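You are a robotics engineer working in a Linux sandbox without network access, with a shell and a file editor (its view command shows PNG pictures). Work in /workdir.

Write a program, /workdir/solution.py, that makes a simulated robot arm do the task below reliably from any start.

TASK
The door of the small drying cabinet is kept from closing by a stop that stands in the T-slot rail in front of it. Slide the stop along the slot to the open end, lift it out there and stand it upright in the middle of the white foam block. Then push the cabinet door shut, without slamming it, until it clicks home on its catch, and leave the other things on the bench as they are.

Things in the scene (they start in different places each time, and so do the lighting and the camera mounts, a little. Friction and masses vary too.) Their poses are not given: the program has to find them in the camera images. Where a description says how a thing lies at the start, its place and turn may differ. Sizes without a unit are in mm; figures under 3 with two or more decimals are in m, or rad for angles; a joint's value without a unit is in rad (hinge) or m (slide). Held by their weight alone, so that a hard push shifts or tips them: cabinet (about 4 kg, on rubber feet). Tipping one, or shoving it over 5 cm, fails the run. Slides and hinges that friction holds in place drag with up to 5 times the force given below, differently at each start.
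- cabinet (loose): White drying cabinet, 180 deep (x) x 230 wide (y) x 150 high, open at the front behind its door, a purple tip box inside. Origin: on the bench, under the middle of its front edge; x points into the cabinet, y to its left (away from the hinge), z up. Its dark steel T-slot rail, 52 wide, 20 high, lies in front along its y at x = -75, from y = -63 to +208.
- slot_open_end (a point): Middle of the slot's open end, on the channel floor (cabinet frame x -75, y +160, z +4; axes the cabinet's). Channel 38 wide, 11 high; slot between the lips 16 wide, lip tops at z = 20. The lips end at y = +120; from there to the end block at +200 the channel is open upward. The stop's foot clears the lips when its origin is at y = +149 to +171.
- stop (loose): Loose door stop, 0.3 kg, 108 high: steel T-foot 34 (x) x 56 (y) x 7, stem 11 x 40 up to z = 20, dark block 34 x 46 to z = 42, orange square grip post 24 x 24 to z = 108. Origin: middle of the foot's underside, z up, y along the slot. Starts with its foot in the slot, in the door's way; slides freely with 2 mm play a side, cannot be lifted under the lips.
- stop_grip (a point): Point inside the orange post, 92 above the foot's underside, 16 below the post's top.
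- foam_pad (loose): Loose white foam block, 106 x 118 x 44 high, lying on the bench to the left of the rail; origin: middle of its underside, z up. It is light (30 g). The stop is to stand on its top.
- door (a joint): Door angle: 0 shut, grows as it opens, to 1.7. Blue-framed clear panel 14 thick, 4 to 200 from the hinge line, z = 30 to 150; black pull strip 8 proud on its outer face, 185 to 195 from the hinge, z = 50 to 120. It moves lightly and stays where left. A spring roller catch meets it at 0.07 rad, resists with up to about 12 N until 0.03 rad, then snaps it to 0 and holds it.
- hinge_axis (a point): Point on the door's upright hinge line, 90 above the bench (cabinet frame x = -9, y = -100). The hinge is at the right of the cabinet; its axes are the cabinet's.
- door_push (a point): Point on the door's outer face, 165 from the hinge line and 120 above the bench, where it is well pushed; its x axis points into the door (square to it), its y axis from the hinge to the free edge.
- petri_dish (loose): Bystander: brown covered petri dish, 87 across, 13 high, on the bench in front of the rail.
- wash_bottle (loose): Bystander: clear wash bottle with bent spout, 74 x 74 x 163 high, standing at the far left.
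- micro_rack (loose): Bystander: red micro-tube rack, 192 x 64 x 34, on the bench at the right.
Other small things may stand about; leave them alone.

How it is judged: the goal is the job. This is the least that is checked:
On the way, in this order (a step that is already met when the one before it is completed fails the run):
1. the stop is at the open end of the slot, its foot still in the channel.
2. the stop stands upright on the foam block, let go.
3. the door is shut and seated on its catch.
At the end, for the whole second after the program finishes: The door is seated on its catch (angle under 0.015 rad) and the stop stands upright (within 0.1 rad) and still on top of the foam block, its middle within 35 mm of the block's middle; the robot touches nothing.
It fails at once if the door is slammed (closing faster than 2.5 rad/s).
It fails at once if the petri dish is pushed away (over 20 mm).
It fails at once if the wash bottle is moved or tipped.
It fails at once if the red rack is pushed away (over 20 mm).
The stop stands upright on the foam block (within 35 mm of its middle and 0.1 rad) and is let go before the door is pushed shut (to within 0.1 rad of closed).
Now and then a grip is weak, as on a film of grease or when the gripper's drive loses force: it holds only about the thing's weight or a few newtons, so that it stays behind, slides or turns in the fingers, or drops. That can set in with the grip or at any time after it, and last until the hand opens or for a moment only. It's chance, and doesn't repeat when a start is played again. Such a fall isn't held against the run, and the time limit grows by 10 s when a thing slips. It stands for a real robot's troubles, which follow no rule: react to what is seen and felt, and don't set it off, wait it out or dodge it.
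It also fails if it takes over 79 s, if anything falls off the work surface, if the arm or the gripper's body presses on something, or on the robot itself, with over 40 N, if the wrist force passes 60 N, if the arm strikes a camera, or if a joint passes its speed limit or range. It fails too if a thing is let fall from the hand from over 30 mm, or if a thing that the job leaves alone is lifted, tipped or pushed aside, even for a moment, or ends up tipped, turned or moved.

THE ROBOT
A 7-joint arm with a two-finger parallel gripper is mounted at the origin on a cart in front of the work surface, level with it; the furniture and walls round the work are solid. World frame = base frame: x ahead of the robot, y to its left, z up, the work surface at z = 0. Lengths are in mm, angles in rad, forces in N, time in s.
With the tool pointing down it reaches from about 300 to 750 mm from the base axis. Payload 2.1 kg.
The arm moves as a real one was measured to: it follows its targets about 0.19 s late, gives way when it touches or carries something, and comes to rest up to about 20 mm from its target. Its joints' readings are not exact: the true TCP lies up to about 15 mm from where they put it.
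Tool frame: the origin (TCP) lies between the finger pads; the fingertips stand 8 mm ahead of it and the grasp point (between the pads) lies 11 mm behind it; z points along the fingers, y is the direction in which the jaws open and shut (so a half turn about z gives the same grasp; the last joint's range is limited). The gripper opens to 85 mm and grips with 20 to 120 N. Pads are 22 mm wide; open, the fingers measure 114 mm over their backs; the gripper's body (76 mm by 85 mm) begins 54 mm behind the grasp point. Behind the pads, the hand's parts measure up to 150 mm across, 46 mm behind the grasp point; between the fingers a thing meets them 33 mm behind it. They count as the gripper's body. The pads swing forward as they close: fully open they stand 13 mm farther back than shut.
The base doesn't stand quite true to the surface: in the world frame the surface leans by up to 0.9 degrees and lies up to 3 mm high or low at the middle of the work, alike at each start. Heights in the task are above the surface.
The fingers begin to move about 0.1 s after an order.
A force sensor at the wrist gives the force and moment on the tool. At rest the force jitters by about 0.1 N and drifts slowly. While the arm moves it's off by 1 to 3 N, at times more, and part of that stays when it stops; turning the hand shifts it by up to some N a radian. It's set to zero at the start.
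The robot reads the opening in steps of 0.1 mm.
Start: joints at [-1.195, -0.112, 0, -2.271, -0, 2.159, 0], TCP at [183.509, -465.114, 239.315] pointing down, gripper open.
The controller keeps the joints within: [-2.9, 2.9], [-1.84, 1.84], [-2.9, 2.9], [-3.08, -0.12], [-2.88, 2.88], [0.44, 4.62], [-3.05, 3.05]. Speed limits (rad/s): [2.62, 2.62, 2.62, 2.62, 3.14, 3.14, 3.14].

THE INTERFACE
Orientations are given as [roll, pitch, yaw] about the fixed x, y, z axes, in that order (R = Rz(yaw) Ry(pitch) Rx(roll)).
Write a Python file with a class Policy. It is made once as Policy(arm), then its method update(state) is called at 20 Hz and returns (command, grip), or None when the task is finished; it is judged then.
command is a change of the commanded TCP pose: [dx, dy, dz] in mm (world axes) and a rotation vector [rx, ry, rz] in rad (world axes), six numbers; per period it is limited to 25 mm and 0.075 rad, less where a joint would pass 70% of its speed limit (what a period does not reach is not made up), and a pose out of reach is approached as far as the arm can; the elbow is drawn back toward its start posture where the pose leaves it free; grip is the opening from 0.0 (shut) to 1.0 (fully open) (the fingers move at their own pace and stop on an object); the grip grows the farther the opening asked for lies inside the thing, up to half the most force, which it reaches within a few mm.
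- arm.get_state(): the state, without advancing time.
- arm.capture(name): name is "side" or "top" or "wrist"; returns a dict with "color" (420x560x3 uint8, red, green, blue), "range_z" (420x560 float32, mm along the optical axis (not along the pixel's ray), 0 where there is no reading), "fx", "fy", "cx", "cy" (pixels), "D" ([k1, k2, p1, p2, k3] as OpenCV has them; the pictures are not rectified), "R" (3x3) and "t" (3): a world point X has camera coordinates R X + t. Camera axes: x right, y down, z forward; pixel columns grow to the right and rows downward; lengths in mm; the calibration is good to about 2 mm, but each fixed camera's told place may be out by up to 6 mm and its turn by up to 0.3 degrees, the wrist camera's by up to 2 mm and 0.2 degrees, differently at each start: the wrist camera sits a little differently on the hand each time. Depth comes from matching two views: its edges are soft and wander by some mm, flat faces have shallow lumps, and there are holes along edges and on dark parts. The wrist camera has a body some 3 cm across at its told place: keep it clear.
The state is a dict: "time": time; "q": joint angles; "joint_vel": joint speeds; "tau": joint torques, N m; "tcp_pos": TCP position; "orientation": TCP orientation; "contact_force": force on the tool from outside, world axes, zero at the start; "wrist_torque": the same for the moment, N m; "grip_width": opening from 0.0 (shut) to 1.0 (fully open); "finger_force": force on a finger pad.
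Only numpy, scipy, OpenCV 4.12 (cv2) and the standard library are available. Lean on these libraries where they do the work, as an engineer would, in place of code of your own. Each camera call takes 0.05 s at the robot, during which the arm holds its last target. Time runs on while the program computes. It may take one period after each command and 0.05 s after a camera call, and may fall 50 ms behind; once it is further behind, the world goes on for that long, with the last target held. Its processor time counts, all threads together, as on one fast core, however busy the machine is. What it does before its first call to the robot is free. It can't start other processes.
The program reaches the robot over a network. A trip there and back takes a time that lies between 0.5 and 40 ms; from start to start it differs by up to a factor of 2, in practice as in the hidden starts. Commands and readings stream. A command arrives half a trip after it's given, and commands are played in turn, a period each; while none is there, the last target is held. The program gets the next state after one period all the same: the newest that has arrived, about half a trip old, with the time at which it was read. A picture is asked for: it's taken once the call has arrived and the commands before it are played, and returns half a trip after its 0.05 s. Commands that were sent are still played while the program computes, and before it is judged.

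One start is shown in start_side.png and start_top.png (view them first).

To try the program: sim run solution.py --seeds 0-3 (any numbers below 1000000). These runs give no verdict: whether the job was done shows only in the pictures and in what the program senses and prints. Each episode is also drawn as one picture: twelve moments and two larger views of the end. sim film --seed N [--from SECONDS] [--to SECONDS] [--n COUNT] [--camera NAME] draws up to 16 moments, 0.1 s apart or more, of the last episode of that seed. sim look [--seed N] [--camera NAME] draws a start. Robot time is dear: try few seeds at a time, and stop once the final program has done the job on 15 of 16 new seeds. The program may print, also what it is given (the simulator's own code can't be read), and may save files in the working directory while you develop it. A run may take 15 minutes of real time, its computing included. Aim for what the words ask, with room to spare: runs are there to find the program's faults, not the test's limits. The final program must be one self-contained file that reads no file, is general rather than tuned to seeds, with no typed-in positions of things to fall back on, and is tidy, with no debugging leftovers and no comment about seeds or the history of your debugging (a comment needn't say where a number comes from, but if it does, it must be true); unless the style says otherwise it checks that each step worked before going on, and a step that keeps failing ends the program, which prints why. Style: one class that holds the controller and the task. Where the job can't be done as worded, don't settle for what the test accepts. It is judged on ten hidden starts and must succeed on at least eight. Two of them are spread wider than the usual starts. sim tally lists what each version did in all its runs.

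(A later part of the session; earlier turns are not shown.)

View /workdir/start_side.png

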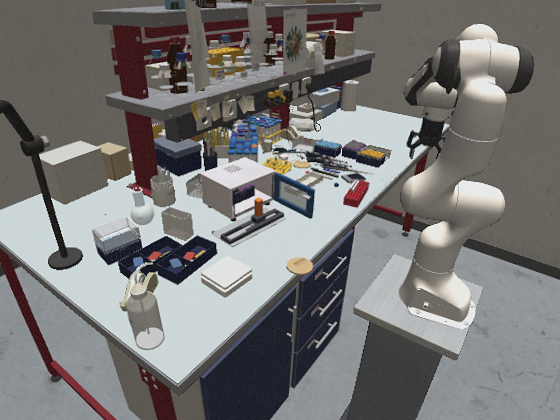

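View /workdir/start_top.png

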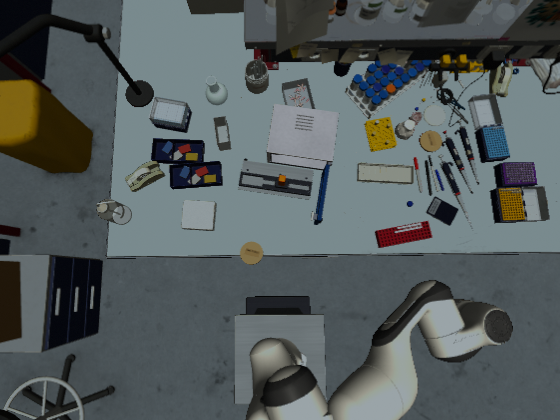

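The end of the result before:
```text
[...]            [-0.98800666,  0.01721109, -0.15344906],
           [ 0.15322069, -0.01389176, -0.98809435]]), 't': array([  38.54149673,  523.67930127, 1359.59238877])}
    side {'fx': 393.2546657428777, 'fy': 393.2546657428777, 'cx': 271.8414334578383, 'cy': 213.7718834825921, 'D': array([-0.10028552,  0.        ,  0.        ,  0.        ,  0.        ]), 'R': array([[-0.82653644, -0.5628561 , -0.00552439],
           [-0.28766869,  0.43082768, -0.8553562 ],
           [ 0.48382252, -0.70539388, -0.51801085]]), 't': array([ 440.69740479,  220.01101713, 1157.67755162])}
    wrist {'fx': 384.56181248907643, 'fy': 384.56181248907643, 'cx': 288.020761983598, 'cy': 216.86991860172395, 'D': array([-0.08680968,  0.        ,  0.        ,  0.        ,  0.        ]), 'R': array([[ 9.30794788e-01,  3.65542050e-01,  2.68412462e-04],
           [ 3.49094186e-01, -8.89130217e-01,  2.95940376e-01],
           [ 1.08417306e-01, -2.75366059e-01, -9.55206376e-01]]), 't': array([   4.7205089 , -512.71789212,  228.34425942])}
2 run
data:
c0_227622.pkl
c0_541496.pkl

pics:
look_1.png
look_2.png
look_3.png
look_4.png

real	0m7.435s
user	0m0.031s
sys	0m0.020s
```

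```bash
cd /workdir; python3 -c "
import cv2,numpy as np
ims=[cv2.imread(f'pics/look_{i}.png') for i in (1,2,3,4)]
print([i.shape for i in ims])
cv2.imwrite('m.png',np.vstack([np.hstack(ims[:2]),np.hstack(ims[2:])]))
import pickle
d=pickle.load(open('data/c0_227622.pkl','rb'))
c=d['top']
im=c['color'][40:290,80:440,::-1]
z=c['range_z']
v,u=np.mgrid[:420,:560]
P=np.dstack([(u-c['cx'])/c['fx']*z,(v-c['cy'])/c['fy']*z,z])
W=(P-c['t'])@c['R']
h=cv2.applyColorMap(np.clip((W[...,2]+20)*1.3,0,255).astype(np.uint8),cv2.COLORMAP_TURBO);h[z==0]=0
cv2.imwrite('m2.png',cv2.resize(np.vstack([im,h[40:290,80:440]]),None,fx=3,fy=3,interpolation=cv2.INTER_NEAREST))
"
```

View /workdir/m.png

View /workdir/m2.png

```text
[(420, 560, 3), (420, 560, 3), (420, 560, 3), (420, 560, 3)]
```

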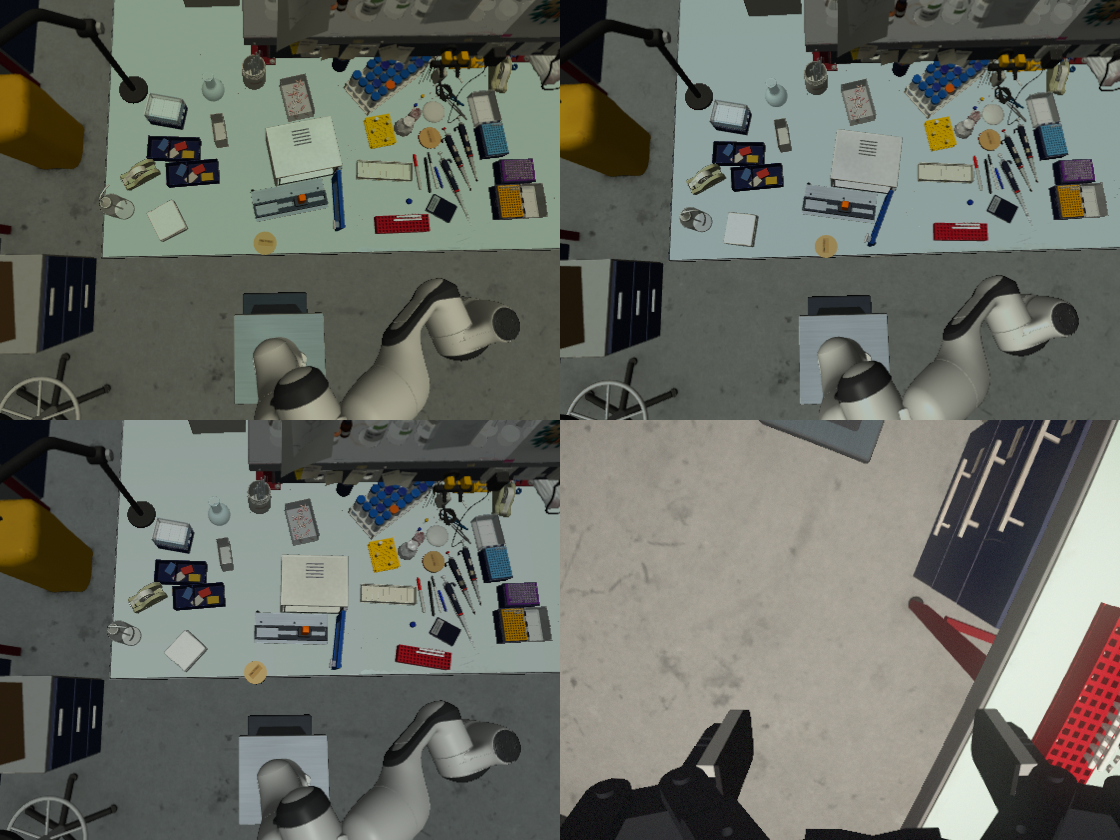

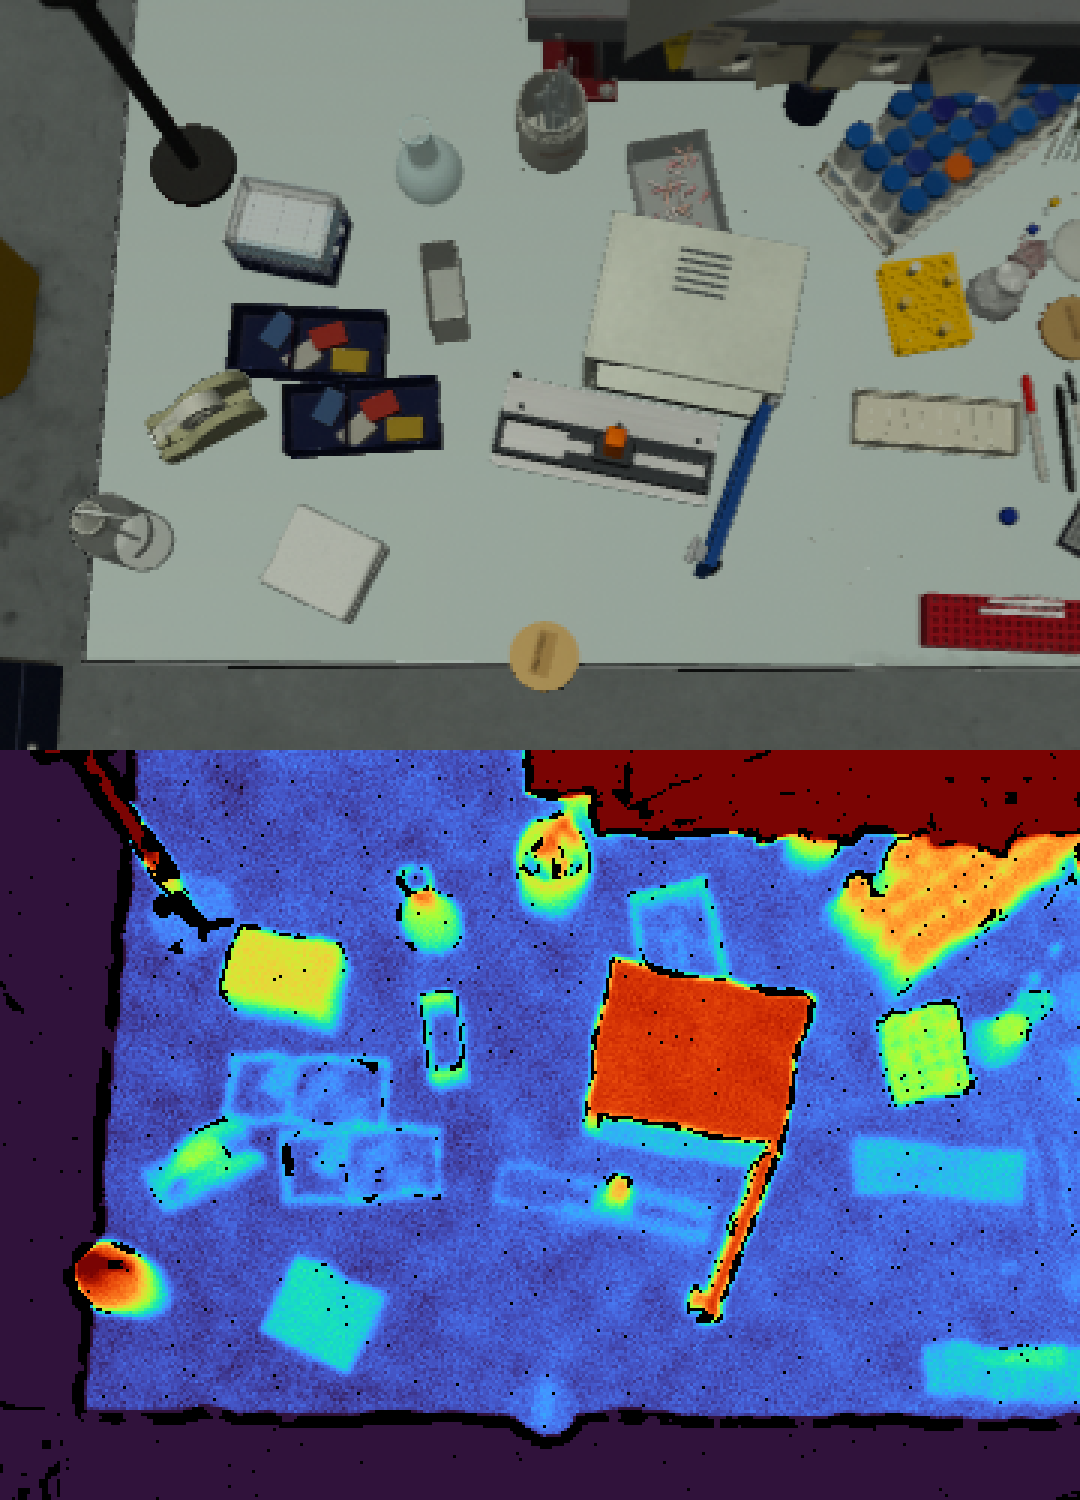

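```bash
cd /workdir; cat > p0.py <<'E'
import numpy as np, cv2, pickle, glob
from scipy.spatial.transform import Rotation as Rot
def cloud(c):
    v,u=np.mgrid[:420,:560]
    K=np.array([[c['fx'],0,c['cx']],[0,c['fy'],c['cy']],[0,0,1]])
    n=cv2.undistortPoints(np.dstack([u,v]).reshape(-1,1,2).astype(np.float32),K,c['D']).reshape(420,560,2)
    ray=np.dstack([n,np.ones((420,560))])@c['R']
    o=-c['R'].T@c['t']
    z=np.where(c['range_z']>0,c['range_z'],np.nan)
    return o,ray,o+ray*z[...,None]
def survey(c):
    o,ray,P=cloud(c)
    work=(P[...,0]>250)&(P[...,0]<950)&(abs(P[...,1])<700)
    Q=P[work&(abs(P[...,2])<25)][::5]
    A=np.c_[Q[:,:2],np.ones(len(Q))];keep=np.ones(len(Q),bool)
    for tol in (10,6,4,4):
        pl=np.linalg.lstsq(A[keep],Q[keep,2],rcond=None)[0];keep=abs(A@pl-Q[:,2])<tol
    H=P[...,2]-P[...,:2]@pl[:2]-pl[2]
    out={'pl':pl}
    for name,h,tol,k in(('cab',150,15,11),('foam',44,10,7)):
        m=(work&(abs(H-h)<tol)).astype(np.uint8)
        m=cv2.morphologyEx(m,cv2.MORPH_CLOSE,np.ones((3,3)))
        m=cv2.morphologyEx(m,cv2.MORPH_OPEN,cv2.getStructuringElement(cv2.MORPH_ELLIPSE,(k,k)))
        n,l,s,_=cv2.connectedComponentsWithStats(m)
        r=[]
        for i in range(1,n):
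            if s[i,4]>400:
                q=P[l==i];q=q[np.isfinite(q[:,0])]
                r.append((cv2.minAreaRect(q[:,:2].astype(np.float32)),np.median(q[:,2]),np.nanmedian(H[l==i])))
        out[name]=r
    hsv=cv2.cvtColor(c['color'],cv2.COLOR_RGB2HSV)
    m=(work&(hsv[...,0]>5)&(hsv[...,0]<18)&(hsv[...,1]>170)&(H>70)&(H<125)).astype(np.uint8)
    n,l,s,_=cv2.connectedComponentsWithStats(m)
    out['or']=[(P[l==i].mean(0),s[i,4],np.median(hsv[l==i],0)) for i in range(1,n) if s[i,4]>8]
    return out
if __name__=='__main__':
  np.set_printoptions(precision=3,suppress=True)
  for f in glob.glob('data/c0*'):
    d=pickle.load(open(f,'rb'))
    for k,v in survey(d['top']).items(): print(k,v)
    c=d['wrist'];st=d['st'];R=Rot.from_euler('xyz',st['orientation']).as_matrix()
    print(R.T@(-c['R'].T@c['t']-st['tcp_pos']),c['R']@R, -d['top']['R'].T@d['top']['t'],-d['side']['R'].T@d['side']['t'])
    z=c['range_z'];print(z[z>0].min(), z[300:350,160:185].mean())
E
python3 p0.py
```

```text
pl [ 0.007 -0.008 -4.365]
cab [(((774.441162109375, -96.71548461914062), (230.15249633789062, 180.3308563232422), 78.55123901367188), np.float64(150.66830419876123), np.float64(148.57808620259422))]
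foam [(((485.2757568359375, 345.48931884765625), (117.90612030029297, 98.85240173339844), 64.01834869384766), np.float64(40.14305878194443), np.float64(43.744994918005276))]
or [(array([ 944.409, -414.209,  122.146]), np.int32(28), array([ 12. , 238.5, 145.5])), (array([620.484,  -5.365,  97.45 ]), np.int32(47), array([ 13., 252., 170.]))]
[ -77.828    5.499 -134.359] [[ 0.002 -1.    -0.   ]
 [ 0.952  0.002 -0.305]
 [ 0.305  0.     0.952]] [ 310.025   59.131 1427.739] [-150.057  964.712  767.078]
73.09858 113.43184
pl [ 0.006 -0.005 -9.901]
cab [(((717.0478515625, -85.80691528320312), (177.0115203857422, 227.4381103515625), 10.408191680908203), np.float64(143.65556615161995), np.float64(149.2203302107892))]
foam [(((483.8388977050781, 401.8399963378906), (117.42098999023438, 106.35808563232422), 28.78080177307129), np.float64(35.364110164020076), np.float64(44.60428187264889))]
or [(array([ 943.003, -408.861,  108.809]), np.int32(30), array([ 12., 247., 154.])), (array([540.101, -78.697,  87.473]), np.int32(50), array([ 12. , 255. , 136.5]))]
[ -77.831    5.492 -134.377] [[ 0.002 -1.    -0.   ]
 [ 0.952  0.002 -0.305]
 [ 0.305  0.     0.952]] [ 309.819   48.406 1423.336] [-132.568  969.881  790.312]
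73.952835 115.70886
```

```bash
cd /workdir; (cat p0.py | sed '/^if __name__/,$d'; cat <<'E'
class Policy:
    def __init__(s, arm):
        s.arm=arm; s.log=[]; s.pics={}; s.g=s.task(); s.grip=1.0
    def update(s, st):
        s.st=st
        try: c=next(s.g)
        except StopIteration:
            pickle.dump((s.log,s.pics),open('/workdir/data/e1_%d.pkl'%s.id,'wb')); print(s.id); return None
        s.p=s.p+c[:3]; s.R=Rot.from_rotvec(c[3:])*s.R
        s.log.append(dict(st,cp=s.p.copy(),cR=s.R.as_rotvec()))
        return c,s.grip
    def move(s,p,yaw,T):
        n=int(T*20);d=np.array(p)-s.p;r=(Rot.from_euler('xyz',[np.pi,0,yaw])*s.R.inv()).as_rotvec()
        u=np.linspace(0,1,n+1);u=np.diff(u*u*(3-2*u))
        for k in u: yield np.r_[d*k,r*k]
    def wait(s,T):
        for i in range(int(T*20)): yield np.zeros(6)
    def snap(s,n):
        s.pics[n]=dict(s.arm.capture('wrist'),st=s.st)
    def task(s):
        s.p=np.array([183.509, -465.114, 239.315]); s.R=Rot.from_euler('xyz',[np.pi,0,-1.195])
        c=s.arm.capture('top'); s.pics['top']=c; s.pics['side']=s.arm.capture('side'); s.id=int(abs(c['t'][0])*1e6)%1000000
        o=survey(c); print(o)
        (cx,cy),(w,h),a=o['cab'][0][0]; a=np.radians(a if w<h else a-90); a=(a+np.pi/2)%np.pi-np.pi/2
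        st=min(o['or'],key=lambda q:np.hypot(q[0][0]-cx,q[0][1]-cy))[0]
        ex=np.array([np.cos(a),np.sin(a),0]);ey=np.array([-np.sin(a),np.cos(a),0])
        yield from s.move(np.r_[st[:2],260]+30*ey,a,2.5); yield from s.wait(1.5); s.snap('hi')
        yield from s.move(np.r_[st[:2],165],a,1.2); yield from s.wait(1.5); s.snap('lo')
        for d in (ex,ey,np.array([0,0,1.])):
            p=s.p.copy(); d=-d if d is ex else d
            yield from s.move(p+20*d,a,2); yield from s.wait(.7)
            yield from s.move(p,a,2); yield from s.wait(.7)
        s.grip=0.
        yield from s.wait(1.0); s.snap('shut')
E
) > e1.py; sim run e1.py --seeds 2-3
```

```text
seed 2: ran (25.6 s)
  peaks (forces smoothed over 0.04 s; joint_speed as a share of its limit): {'wrist_N': 0.88, 'joint_speed': 0.2}
  printed:
    {'pl': array([ 0.00788266, -0.00699447, -4.55302136]), 'cab': [(((695.8892822265625, -95.84957885742188), (223.8380126953125, 177.6798858642578), 80.62994384765625), np.float64(150.57696567930088), np.float64(149.0147284944164))], 'foam': [(((473.2964172363281, 365.7561950683594), (104.13611602783203, 115.31163787841797), 79.38337707519531), np.float64(40.66900567686082), np.float64(44.13000259381464))], 'or': [(array([ 946.77008191, -414.1033276 ,  116.91767857]), np.int32(14), array([ 12. , 237. , 144.5])), (array([535.90206104, -17.35270712,  96.2538664 ]), np.int32(45), array([ 13., 255., 174.]))]}
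    988000
seed 3: ran (25.55 s)
  peaks (forces smoothed over 0.04 s; joint_speed as a share of its limit): {'wrist_N': 0.77, 'joint_speed': 0.17}
  printed:
    {'pl': array([ 0.00447743, -0.01259158, -2.99278864]), 'cab': [(((685.6583251953125, -119.28111267089844), (229.947509765625, 179.32484436035156), 87.0766372680664), np.float64(151.87294111522408), np.float64(150.40762211676218))], 'foam': [(((459.36285400390625, 344.310546875), (101.43770599365234, 113.95612335205078), 49.173973083496094), np.float64(39.11029795290119), np.float64(44.311076003500084))], 'or': [(array([ 945.17398341, -418.60508528,  118.30847517]), np.int32(20), array([ 12. , 238.5, 148. ])), (array([517.03626087, -89.19736226,  96.67119867]), np.int32(53), array([ 13., 247., 173.]))]}
    36918
seed 2 drawn, picture: /workdir/pics/film_4_2.png
seed 3 drawn, picture: /workdir/pics/film_4_3.png
2 run
```

```bash
cd /workdir; cat > v1.py <<'E'
import pickle,cv2,numpy as np
from p0 import *
np.set_printoptions(precision=1,suppress=True,linewidth=200)
rows=[]
for i in (988000,36918):
    log,pics=pickle.load(open(f'data/e1_{i}.pkl','rb'))
    rows.append(np.hstack([pics[k]['color'][...,::-1] for k in('hi','lo','shut')]))
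    r=[]
    for k in('hi','lo','shut'):
        o,ray,P=cloud(pics[k]);h=cv2.applyColorMap(np.clip(np.nan_to_num(P[...,2]+20)*1.3,0,255).astype(np.uint8),cv2.COLORMAP_TURBO);h[np.isnan(P[...,2])]=0;r.append(h)
    rows.append(np.hstack(r))
    if i==988000:
      for l in log[::4]:
        e=(Rot.from_euler('xyz',l['orientation'])*Rot.from_rotvec(l['cR']).inv()).as_rotvec()
        print('%.2f'%l['time'],l['cp'],l['tcp_pos'],l['tcp_pos']-l['cp'],e*1000,l['contact_force'],'%.2f'%l['grip_width'])
cv2.imwrite('m.png',np.vstack(rows))
E
python3 v1.py
```

View /workdir/m.png

View /workdir/pics/film_4_3.png

```text
0.00 [ 183.9 -464.5  239.3] [ 183.1 -463.9  234.7] [-0.9  0.6 -4.6] [ 8.9  3.5 -1.1] [0. 0. 0.] 1.00
0.35 [ 193.5 -451.7  239.9] [ 183.1 -463.9  234.7] [-10.5 -12.2  -5.1] [  8.9   3.6 -28.8] [-0.  -0.2 -0.1] 1.00
0.55 [ 214.1 -424.3  241.1] [ 188.3 -460.   233.1] [-25.8 -35.7  -7.9] [ 11.7   6.2 -75.3] [-0.5 -0.5  0.4] 1.00
0.75 [ 243.4 -385.1  242.8] [ 208.  -441.2  230.6] [-35.4 -56.1 -12.2] [  16.5   13.5 -107.4] [-0.1 -1.1 -0.6] 1.00
0.95 [ 279.3 -337.1  244.9] [ 238.3 -406.9  232.2] [-41.  -69.8 -12.7] [  13.3   18.  -125.8] [-0.2 -0.5  0.1] 1.00
1.15 [ 319.6 -283.2  247.2] [ 275.6 -360.5  235.5] [-44.  -77.3 -11.7] [   9.    14.9 -137.1] [-0.2 -1.   1.2] 1.00
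1.35 [ 362.1 -226.4  249.7] [ 315.7 -305.7  238.6] [-46.5 -79.3 -11.1] [   6.4   12.6 -141.8] [-1.  -0.4 -1.2] 1.00
1.55 [ 404.7 -169.6  252.1] [ 356.9 -247.   241.8] [-47.8 -77.4 -10.4] [   1.4   10.5 -142.3] [ 0.5  0.7 -0.8] 1.00
1.75 [ 445.  -115.8  254.5] [ 393.5 -186.9  242.6] [-51.5 -71.1 -11.8] [  -5.6    9.7 -136.6] [ 0.2 -0.4 -0.7] 1.00
1.95 [480.9 -67.8 256.5] [ 428.1 -131.   248. ] [-52.8 -63.2  -8.5] [ -17.6   -0.4 -123.4] [-1.3  0.7  0.1] 1.00
2.15 [510.2 -28.6 258.2] [463.3 -79.  252.1] [-46.9 -50.4  -6.2] [  -9.   -12.3 -104.7] [-0.1  0.5 -0.3] 1.00
2.35 [530.8  -1.1 259.4] [493.7 -36.7 253.4] [-37.  -35.6  -6. ] [  0.7 -14.1 -75.6] [0.3 1.4 0.1] 1.00
2.55 [540.4  11.7 260. ] [517.4  -6.5 253.6] [-23.  -18.2  -6.3] [  5.3 -11.3 -36.6] [-0.3  0.6  0.4] 1.00
2.75 [540.8  12.2 260. ] [532.2  11.6 252.9] [-8.6 -0.7 -7.1] [ 9.7 -7.4  0.4] [ 0.4  1.7 -0.5] 1.00
2.95 [540.8  12.2 260. ] [537.1  15.  252.1] [-3.7  2.7 -7.9] [13.  -3.8  8.7] [-0.1  0.4 -0.1] 1.00
3.15 [540.8  12.2 260. ] [537.7  13.1 252.3] [-3.   0.9 -7.7] [13.5 -2.8  6.1] [0.3 0.4 0. ] 1.00
3.35 [540.8  12.2 260. ] [537.8  13.2 252.5] [-3.   1.  -7.5] [13.7 -2.8  6.6] [0.2 0.3 0.1] 1.00
3.55 [540.8  12.2 260. ] [537.7  13.5 252.6] [-3.1  1.2 -7.4] [13.7 -2.8  7.4] [0.2 0.4 0.1] 1.00
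3.75 [540.8  12.2 260. ] [537.7  13.5 252.7] [-3.1  1.2 -7.3] [13.8 -2.9  7.6] [0.  0.5 0.2] 1.00
3.95 [540.8  12.2 260. ] [537.7  13.4 252.7] [-3.1  1.2 -7.3] [13.9 -2.9  7.8] [0.1 0.5 0.2] 1.00
4.15 [540.8  12.1 259.5] [537.7  13.4 252.7] [-3.1  1.3 -6.8] [14.  -2.8  8. ] [0.1 0.5 0.1] 1.00
4.43 [540.2   8.9 249.3] [537.7  13.4 252.6] [-2.6  4.5  3.2] [14.1 -2.5  8.3] [0.2 0.5 0.2] 1.00
4.63 [539.2   2.9 229.9] [537.1  11.5 248.8] [-2.1  8.6 18.9] [13.7  4.4  6.6] [-0.1  0.7  0.8] 1.00
4.83 [538.   -4.4 206.6] [536.2   6.  234.9] [-1.9 10.4 28.4] [13.5 16.9  0.1] [0.6 1.  0.6] 1.00
5.03 [536.9 -11.3 184.5] [535.4  -1.3 211.3] [-1.5 10.  26.8] [12.9 20.6 -8.7] [-0.6  0.6 -0.7] 1.00
5.23 [536.1 -16.1 169.1] [534.1  -8.2 187.1] [-2.   7.9 18. ] [ 12.2  22.7 -16.2] [ 0.1  0.7 -0.5] 1.00
5.43 [535.9 -17.4 165. ] [532.9 -13.5 168.7] [-3.   3.8  3.7] [ 12.5  23.8 -18.1] [-0.2  0.8 -0.1] 1.00
5.63 [535.9 -17.4 165. ] [532.5 -15.9 160.4] [-3.4  1.5 -4.6] [ 12.8  24.9 -18.4] [-0.1  0.5 -0.2] 1.00
5.83 [535.9 -17.4 165. ] [533.  -15.6 160.1] [-2.9  1.8 -4.9] [ 11.9  23.7 -17.3] [0.  0.6 0.2] 1.00
6.03 [535.9 -17.4 165. ] [533.  -15.4 160. ] [-2.9  2.  -5. ] [ 11.   23.5 -16.6] [-0.1  0.7  0.3] 1.00
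6.23 [535.9 -17.4 165. ] [533.1 -15.6 160. ] [-2.9  1.8 -5. ] [ 10.1  23.5 -16.7] [0.1 0.5 0.1] 1.00
6.43 [535.9 -17.4 165. ] [533.1 -15.8 160. ] [-2.8  1.6 -5. ] [  9.3  23.5 -16.5] [0.1 0.4 0.2] 1.00
6.63 [535.9 -17.4 165. ] [533.1 -15.9 160. ] [-2.8  1.5 -5. ] [  8.6  23.5 -16.2] [-0.1  0.5 -0. ] 1.00
6.83 [535.9 -17.4 165. ] [533.1 -16.  159.9] [-2.9  1.4 -5.1] [  7.9  23.6 -16. ] [0.  0.6 0.2] 1.00
7.12 [535.6 -17.3 165. ] [533.1 -16.2 159.9] [-2.5  1.1 -5.1] [  7.   23.6 -15.7] [0.1 0.5 0.1] 1.00
7.32 [534.3 -17.1 165. ] [533.1 -16.2 159.8] [-1.2  0.9 -5.2] [  6.7  23.7 -15.6] [-0.3  0.5  0.1] 1.00
7.52 [532.2 -16.7 165. ] [533.1 -16.2 159.8] [ 0.8  0.5 -5.2] [  6.1  23.7 -15.3] [0.  0.6 0.1] 1.00
7.72 [529.7 -16.3 165. ] [532.3 -16.  159.1] [ 2.7  0.3 -5.9] [  5.7  25.1 -14.9] [ 0.1  0.5 -0.2] 1.00
7.92 [526.8 -15.8 165. ] [531.1 -15.7 157.6] [ 4.3  0.2 -7.4] [  5.3  26.8 -14.2] [-0.   0.4  0.1] 1.00
8.12 [523.8 -15.4 165. ] [529.4 -15.4 156. ] [ 5.6 -0.  -9. ] [  4.8  28.6 -13.6] [0.2 0.7 0.3] 1.00
8.32 [521.1 -14.9 165. ] [526.9 -15.1 155.5] [ 5.9 -0.2 -9.5] [  4.2  29.3 -13. ] [ 0.2  0.6 -0.1] 1.00
8.52 [518.7 -14.5 165. ] [524.1 -14.7 155.8] [ 5.4 -0.2 -9.2] [  3.3  29.3 -12.1] [0.3 0.3 0. ] 1.00
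8.72 [517.  -14.2 165. ] [521.5 -14.5 156. ] [ 4.5 -0.2 -9. ] [  2.5  29.1 -11.6] [ 0.2  0.5 -0.3] 1.00
8.92 [516.2 -14.1 165. ] [519.4 -14.3 156.1] [ 3.2 -0.2 -8.9] [  2.   29.1 -11.1] [ 0.2  0.4 -0.2] 1.00
9.12 [516.2 -14.1 165. ] [518.1 -14.2 156.1] [ 1.9 -0.1 -8.9] [  1.5  29.  -10.9] [0.2 0.7 0.2] 1.00
9.32 [516.2 -14.1 165. ] [517.6 -14.2 156.2] [ 1.5 -0.1 -8.8] [  1.2  28.8 -10.8] [ 0.1  0.4 -0.1] 1.00
9.52 [516.2 -14.1 165. ] [517.6 -14.3 156.2] [ 1.4 -0.2 -8.8] [  1.   28.7 -10.8] [0.1 0.5 0.1] 1.00
9.72 [516.2 -14.1 165. ] [517.6 -14.3 156.2] [ 1.4 -0.2 -8.8] [  0.8  28.7 -10.8] [0.3 0.5 0.2] 1.00
9.92 [517.  -14.2 165. ] [517.6 -14.3 156.2] [ 0.6 -0.1 -8.8] [  0.7  28.7 -10.8] [ 0.1  0.3 -0.1] 1.00
10.12 [518.7 -14.5 165. ] [517.7 -14.4 156.3] [-1.   0.1 -8.7] [  0.5  28.3 -11. ] [ 0.2  0.4 -0.2] 1.00
10.32 [521.1 -14.9 165. ] [517.9 -14.6 156.3] [-3.2  0.3 -8.7] [  0.3  27.6 -11.3] [ 0.2  0.5 -0.3] 1.00
10.52 [523.8 -15.4 165. ] [518.2 -14.9 156.4] [-5.6  0.4 -8.6] [  0.2  26.5 -11.8] [ 0.2  0.5 -0.3] 1.00
10.72 [526.8 -15.8 165. ] [518.5 -15.3 156.5] [-8.2  0.6 -8.5] [  0.   25.2 -12.4] [ 0.3  0.8 -0.1] 1.00
10.92 [529.7 -16.3 165. ] [519.5 -15.6 157.3] [-10.2   0.7  -7.7] [ -0.2  23.2 -13. ] [-0.   0.4  0. ] 1.00
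11.12 [532.2 -16.7 165. ] [521.5 -16.1 159. ] [-10.7   0.6  -6. ] [ -0.4  18.9 -13.3] [-0.3  0.7  0. ] 1.00
11.32 [534.3 -17.1 165. ] [523.7 -16.6 160.4] [-10.6   0.5  -4.6] [ -0.5  15.3 -13.3] [-0.2  0.6  0.2] 1.00
11.52 [535.6 -17.3 165. ] [525.9 -16.9 160.4] [-9.7  0.4 -4.6] [ -0.5  14.  -13.3] [ 0.   0.4 -0.2] 1.00
11.72 [535.9 -17.4 165. ] [527.7 -17.2 159.9] [-8.2  0.2 -5.1] [ -0.4  13.6 -13.3] [0.1 0.6 0.1] 1.00
11.92 [535.9 -17.4 165. ] [528.7 -17.3 159.8] [-7.2  0.1 -5.2] [ -0.4  13.3 -13.2] [-0.1  0.7  0.2] 1.00
12.12 [535.9 -17.4 165. ] [528.9 -17.3 159.7] [-7.   0.1 -5.3] [ -0.5  13.3 -13.3] [0.1 0.6 0. ] 1.00
12.32 [535.9 -17.4 165. ] [528.9 -17.2 159.8] [-7.   0.1 -5.2] [ -0.6  13.2 -13.1] [-0.1  0.5  0.1] 1.00
12.52 [536. -17. 165.] [528.9 -17.3 159.8] [-7.  -0.3 -5.2] [ -0.7  13.2 -13.1] [0.1 0.5 0. ] 1.00
12.72 [536.2 -15.8 165. ] [528.9 -17.2 159.8] [-7.3 -1.4 -5.2] [ -0.7  13.2 -12.9] [0.1 0.5 0.2] 1.00
12.92 [536.5 -13.7 165. ] [529.1 -16.3 159.9] [-7.4 -2.6 -5.1] [ -0.7  12.9 -11.3] [-0.2  0.5  0. ] 1.00
13.12 [536.9 -11.1 165. ] [529.3 -14.7 159.8] [-7.6 -3.6 -5.2] [-0.7 12.9 -8.1] [ 0.   0.5 -0. ] 1.00
13.32 [537.4  -8.2 165. ] [529.7 -12.6 159.8] [-7.7 -4.4 -5.2] [-0.7 12.7 -4.2] [ 0.1  0.7 -0. ] 1.00
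13.52 [537.9  -5.3 165. ] [530.2 -10.2 159.8] [-7.7 -4.9 -5.2] [-0.8 12.5  0.3] [-0.1  0.4  0. ] 1.00
13.72 [538.4  -2.5 165. ] [530.7  -7.7 159.8] [-7.6 -5.2 -5.2] [-0.7 12.2  5. ] [ 0.1  0.2 -0.1] 1.00
13.92 [538.7  -0.2 165. ] [531.3  -5.3 159.7] [-7.5 -5.1 -5.3] [-0.7 12.   9.5] [0.3 0.5 0.1] 1.00
14.12 [539.    1.5 165. ] [531.7  -3.2 159.7] [-7.3 -4.7 -5.3] [-0.7 11.7 13.1] [ 0.1  0.6 -0.2] 1.00
14.32 [539.2   2.3 165. ] [532.2  -1.4 159.7] [-7.  -3.8 -5.3] [-0.7 11.4 14.1] [0.2 0.8 0. ] 1.00
14.52 [539.2   2.4 165. ] [532.4  -0.3 159.7] [-6.8 -2.6 -5.3] [-0.7 11.4 14.3] [ 0.   0.5 -0.2] 1.00
14.72 [539.2   2.4 165. ] [532.5   0.  159.6] [-6.7 -2.4 -5.4] [-0.8 11.4 14.4] [ 0.3  0.5 -0.1] 1.00
14.92 [539.2   2.4 165. ] [532.5   0.  159.6] [-6.7 -2.3 -5.4] [-0.7 11.4 14.4] [-0.   0.5 -0.1] 1.00
15.12 [539.2   2.3 165. ] [532.4   0.1 159.6] [-6.7 -2.2 -5.4] [-0.8 11.4 14.5] [-0.1  0.6  0. ] 1.00
15.32 [539.    1.5 165. ] [532.5   0.3 159.7] [-6.5 -1.3 -5.3] [-0.8 11.4 14.7] [-0.   0.6  0.1] 1.00
15.52 [538.7  -0.2 165. ] [532.5   0.2 159.6] [-6.3  0.3 -5.4] [-0.8 11.4 14.4] [-0.1  0.6  0.2] 1.00
15.72 [538.4  -2.5 165. ] [532.5  -1.  159.6] [-5.9  1.5 -5.4] [-1.  11.4 12.3] [0.2 0.5 0.1] 1.00
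15.92 [537.9  -5.3 165. ] [532.5  -2.9 159.6] [-5.4  2.4 -5.4] [-1.3 11.4  8.9] [-0.2  1.2  0.2] 1.00
16.12 [537.4  -8.2 165. ] [532.4  -5.  159.6] [-5.   3.2 -5.4] [-1.7 11.4  5. ] [-0.2  0.8  0.1] 1.00
16.32 [536.9 -11.1 165. ] [532.4  -7.4 159.6] [-4.5  3.8 -5.4] [-2.1 11.4  0.8] [0.1 0.7 0.1] 1.00
16.52 [536.5 -13.7 165. ] [532.4  -9.6 159.6] [-4.1  4.1 -5.4] [-2.5 11.5 -3.4] [0.2 0.5 0.1] 1.00
16.72 [536.2 -15.8 165. ] [532.3 -11.7 159.6] [-3.8  4.  -5.4] [-2.8 11.5 -7.2] [-0.   0.5 -0.1] 1.00
16.92 [536. -17. 165.] [532.3 -13.4 159.6] [-3.6  3.7 -5.4] [ -3.1  11.4 -10. ] [0.1 0.4 0.2] 1.00
17.12 [535.9 -17.4 165. ] [532.3 -14.5 159.6] [-3.6  2.8 -5.4] [ -3.3  11.5 -10.5] [ 0.1  0.9 -0.1] 1.00
17.32 [535.9 -17.4 165. ] [532.2 -15.  159.6] [-3.7  2.4 -5.4] [ -3.3  11.5 -10.4] [-0.1  0.7 -0.2] 1.00
17.52 [535.9 -17.4 165. ] [532.2 -15.  159.6] [-3.7  2.4 -5.4] [ -3.4  11.5 -10.4] [ 0.   0.7 -0. ] 1.00
17.72 [535.9 -17.4 165. ] [532.3 -14.9 159.6] [-3.6  2.4 -5.4] [ -3.3  11.4 -10.4] [ 0.   0.7 -0.2] 1.00
17.92 [535.9 -17.4 165.3] [532.3 -15.  159.6] [-3.6  2.4 -5.7] [ -3.4  11.4 -10.4] [-0.1  0.6 -0.1] 1.00
18.12 [535.9 -17.4 166.6] [532.3 -15.  159.6] [-3.6  2.4 -7. ] [ -3.3  11.5 -10.4] [ 0.1  0.6 -0.2] 1.00
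18.32 [535.9 -17.4 168.7] [532.3 -14.9 159.6] [-3.6  2.4 -9.1] [ -3.3  11.5 -10.4] [ 0.2  0.7 -0.3] 1.00
18.52 [535.9 -17.4 171.3] [532.3 -15.  159.7] [ -3.6   2.4 -11.7] [ -3.4  11.4 -10.3] [-0.   0.9 -0.4] 1.00
18.72 [535.9 -17.4 174.3] [533.5 -15.  160.7] [ -2.4   2.3 -13.6] [ -3.4   9.  -10.4] [ 0.1  0.7 -0.2] 1.00
18.92 [535.9 -17.4 177.2] [535.3 -15.  162.3] [ -0.6   2.3 -15. ] [ -3.5   5.2 -10.4] [-0.1  0.8 -0.1] 1.00
19.12 [535.9 -17.4 180. ] [536.7 -15.1 164. ] [  0.8   2.3 -16.1] [ -3.5   2.8 -10.3] [-0.   0.5 -0. ] 1.00
19.32 [535.9 -17.4 182.4] [537.2 -15.1 166.5] [  1.2   2.3 -16. ] [ -3.5   2.7 -10.3] [ 0.2  0.6 -0. ] 1.00
19.52 [535.9 -17.4 184.1] [537.2 -15.1 169.3] [  1.3   2.2 -14.9] [ -3.6   2.4 -10.4] [ 0.1  0.5 -0.2] 1.00
19.72 [535.9 -17.4 185. ] [537.2 -15.1 171.3] [  1.3   2.2 -13.6] [ -3.6   2.3 -10.4] [ 0.1  0.3 -0.1] 1.00
19.92 [535.9 -17.4 185. ] [537.2 -15.1 172.5] [  1.3   2.2 -12.5] [ -3.6   2.2 -10.5] [-0.1  0.6 -0.2] 1.00
20.12 [535.9 -17.4 185. ] [537.2 -15.1 172.7] [  1.3   2.2 -12.3] [ -3.6   2.2 -10.4] [ 0.1  0.6 -0.2] 1.00
20.32 [535.9 -17.4 185. ] [537.1 -15.1 172.7] [  1.2   2.2 -12.3] [ -3.6   2.3 -10.4] [ 0.   0.7 -0.2] 1.00
20.52 [535.9 -17.4 185. ] [537.1 -15.1 172.6] [  1.2   2.2 -12.3] [ -3.6   2.4 -10.3] [-0.   0.5 -0.3] 1.00
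20.72 [535.9 -17.4 184.1] [537.1 -15.1 172.7] [  1.2   2.3 -11.5] [ -3.6   2.3 -10.4] [ 0.1  0.7 -0.3] 1.00
20.92 [535.9 -17.4 182.4] [537.2 -15.2 172.7] [ 1.3  2.2 -9.8] [ -3.6   2.3 -10.5] [ 0.1  0.6 -0.4] 1.00
21.12 [535.9 -17.4 180. ] [537.1 -15.1 172.6] [ 1.2  2.2 -7.4] [ -3.6   2.4 -10.5] [-0.   0.6 -0.2] 1.00
21.32 [535.9 -17.4 177.2] [537.1 -15.1 172.7] [ 1.2  2.2 -4.6] [ -3.6   2.3 -10.4] [ 0.   0.5 -0.2] 1.00
21.52 [535.9 -17.4 174.3] [537.1 -15.1 172.7] [ 1.2  2.3 -1.6] [ -3.6   2.3 -10.4] [-0.   0.5 -0.3] 1.00
21.72 [535.9 -17.4 171.3] [536.5 -15.1 171.4] [0.6 2.2 0.1] [ -3.5   4.8 -10.4] [-0.2  0.3  0.5] 1.00
21.92 [535.9 -17.4 168.7] [535.3 -15.1 168.7] [-0.6  2.3 -0. ] [ -3.4  10.2 -10.4] [0.3 0.2 0.3] 1.00
22.12 [535.9 -17.4 166.6] [534.3 -15.  166. ] [-1.6  2.3 -0.6] [ -3.4  15.2 -10.3] [0.2 0.5 0.4] 1.00
22.32 [535.9 -17.4 165.3] [533.6 -15.  164. ] [-2.3  2.3 -1.3] [ -3.3  19.  -10.4] [0.1 0.6 0.1] 1.00
22.52 [535.9 -17.4 165. ] [533.1 -15.  162.6] [-2.8  2.3 -2.4] [ -3.2  21.6 -10.3] [ 0.1  0.4 -0. ] 1.00
22.72 [535.9 -17.4 165. ] [533. -15. 162.] [-2.9  2.3 -3. ] [ -3.2  22.4 -10.5] [ 0.1  0.5 -0.1] 1.00
22.92 [535.9 -17.4 165. ] [533. -15. 162.] [-2.9  2.3 -3. ] [ -3.2  22.4 -10.4] [-0.   0.5  0.2] 1.00
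23.12 [535.9 -17.4 165. ] [533. -15. 162.] [-2.9  2.4 -3. ] [ -3.2  22.4 -10.3] [-0.1  0.3  0.1] 1.00
23.32 [535.9 -17.4 165. ] [533. -15. 162.] [-2.9  2.3 -3. ] [ -3.2  22.4 -10.4] [0.  0.4 0.3] 1.00
23.52 [535.9 -17.4 165. ] [533. -15. 162.] [-2.9  2.4 -3. ] [ -3.2  22.3 -10.3] [-0.1  0.4  0.2] 0.73
23.72 [535.9 -17.4 165. ] [533.1 -15.1 162. ] [-2.9  2.3 -3. ] [ -3.2  22.3 -10.4] [-0.2  0.3  0.3] 0.38
23.92 [535.9 -17.4 165. ] [533.1 -15.1 162. ] [-2.8  2.3 -3. ] [ -3.2  22.3 -10.5] [-0.1  0.3  0.3] 0.01
24.12 [535.9 -17.4 165. ] [533.  -15.1 162. ] [-2.9  2.3 -3. ] [ -3.2  22.4 -10.5] [-0.   0.4  0.2] 0.00
```

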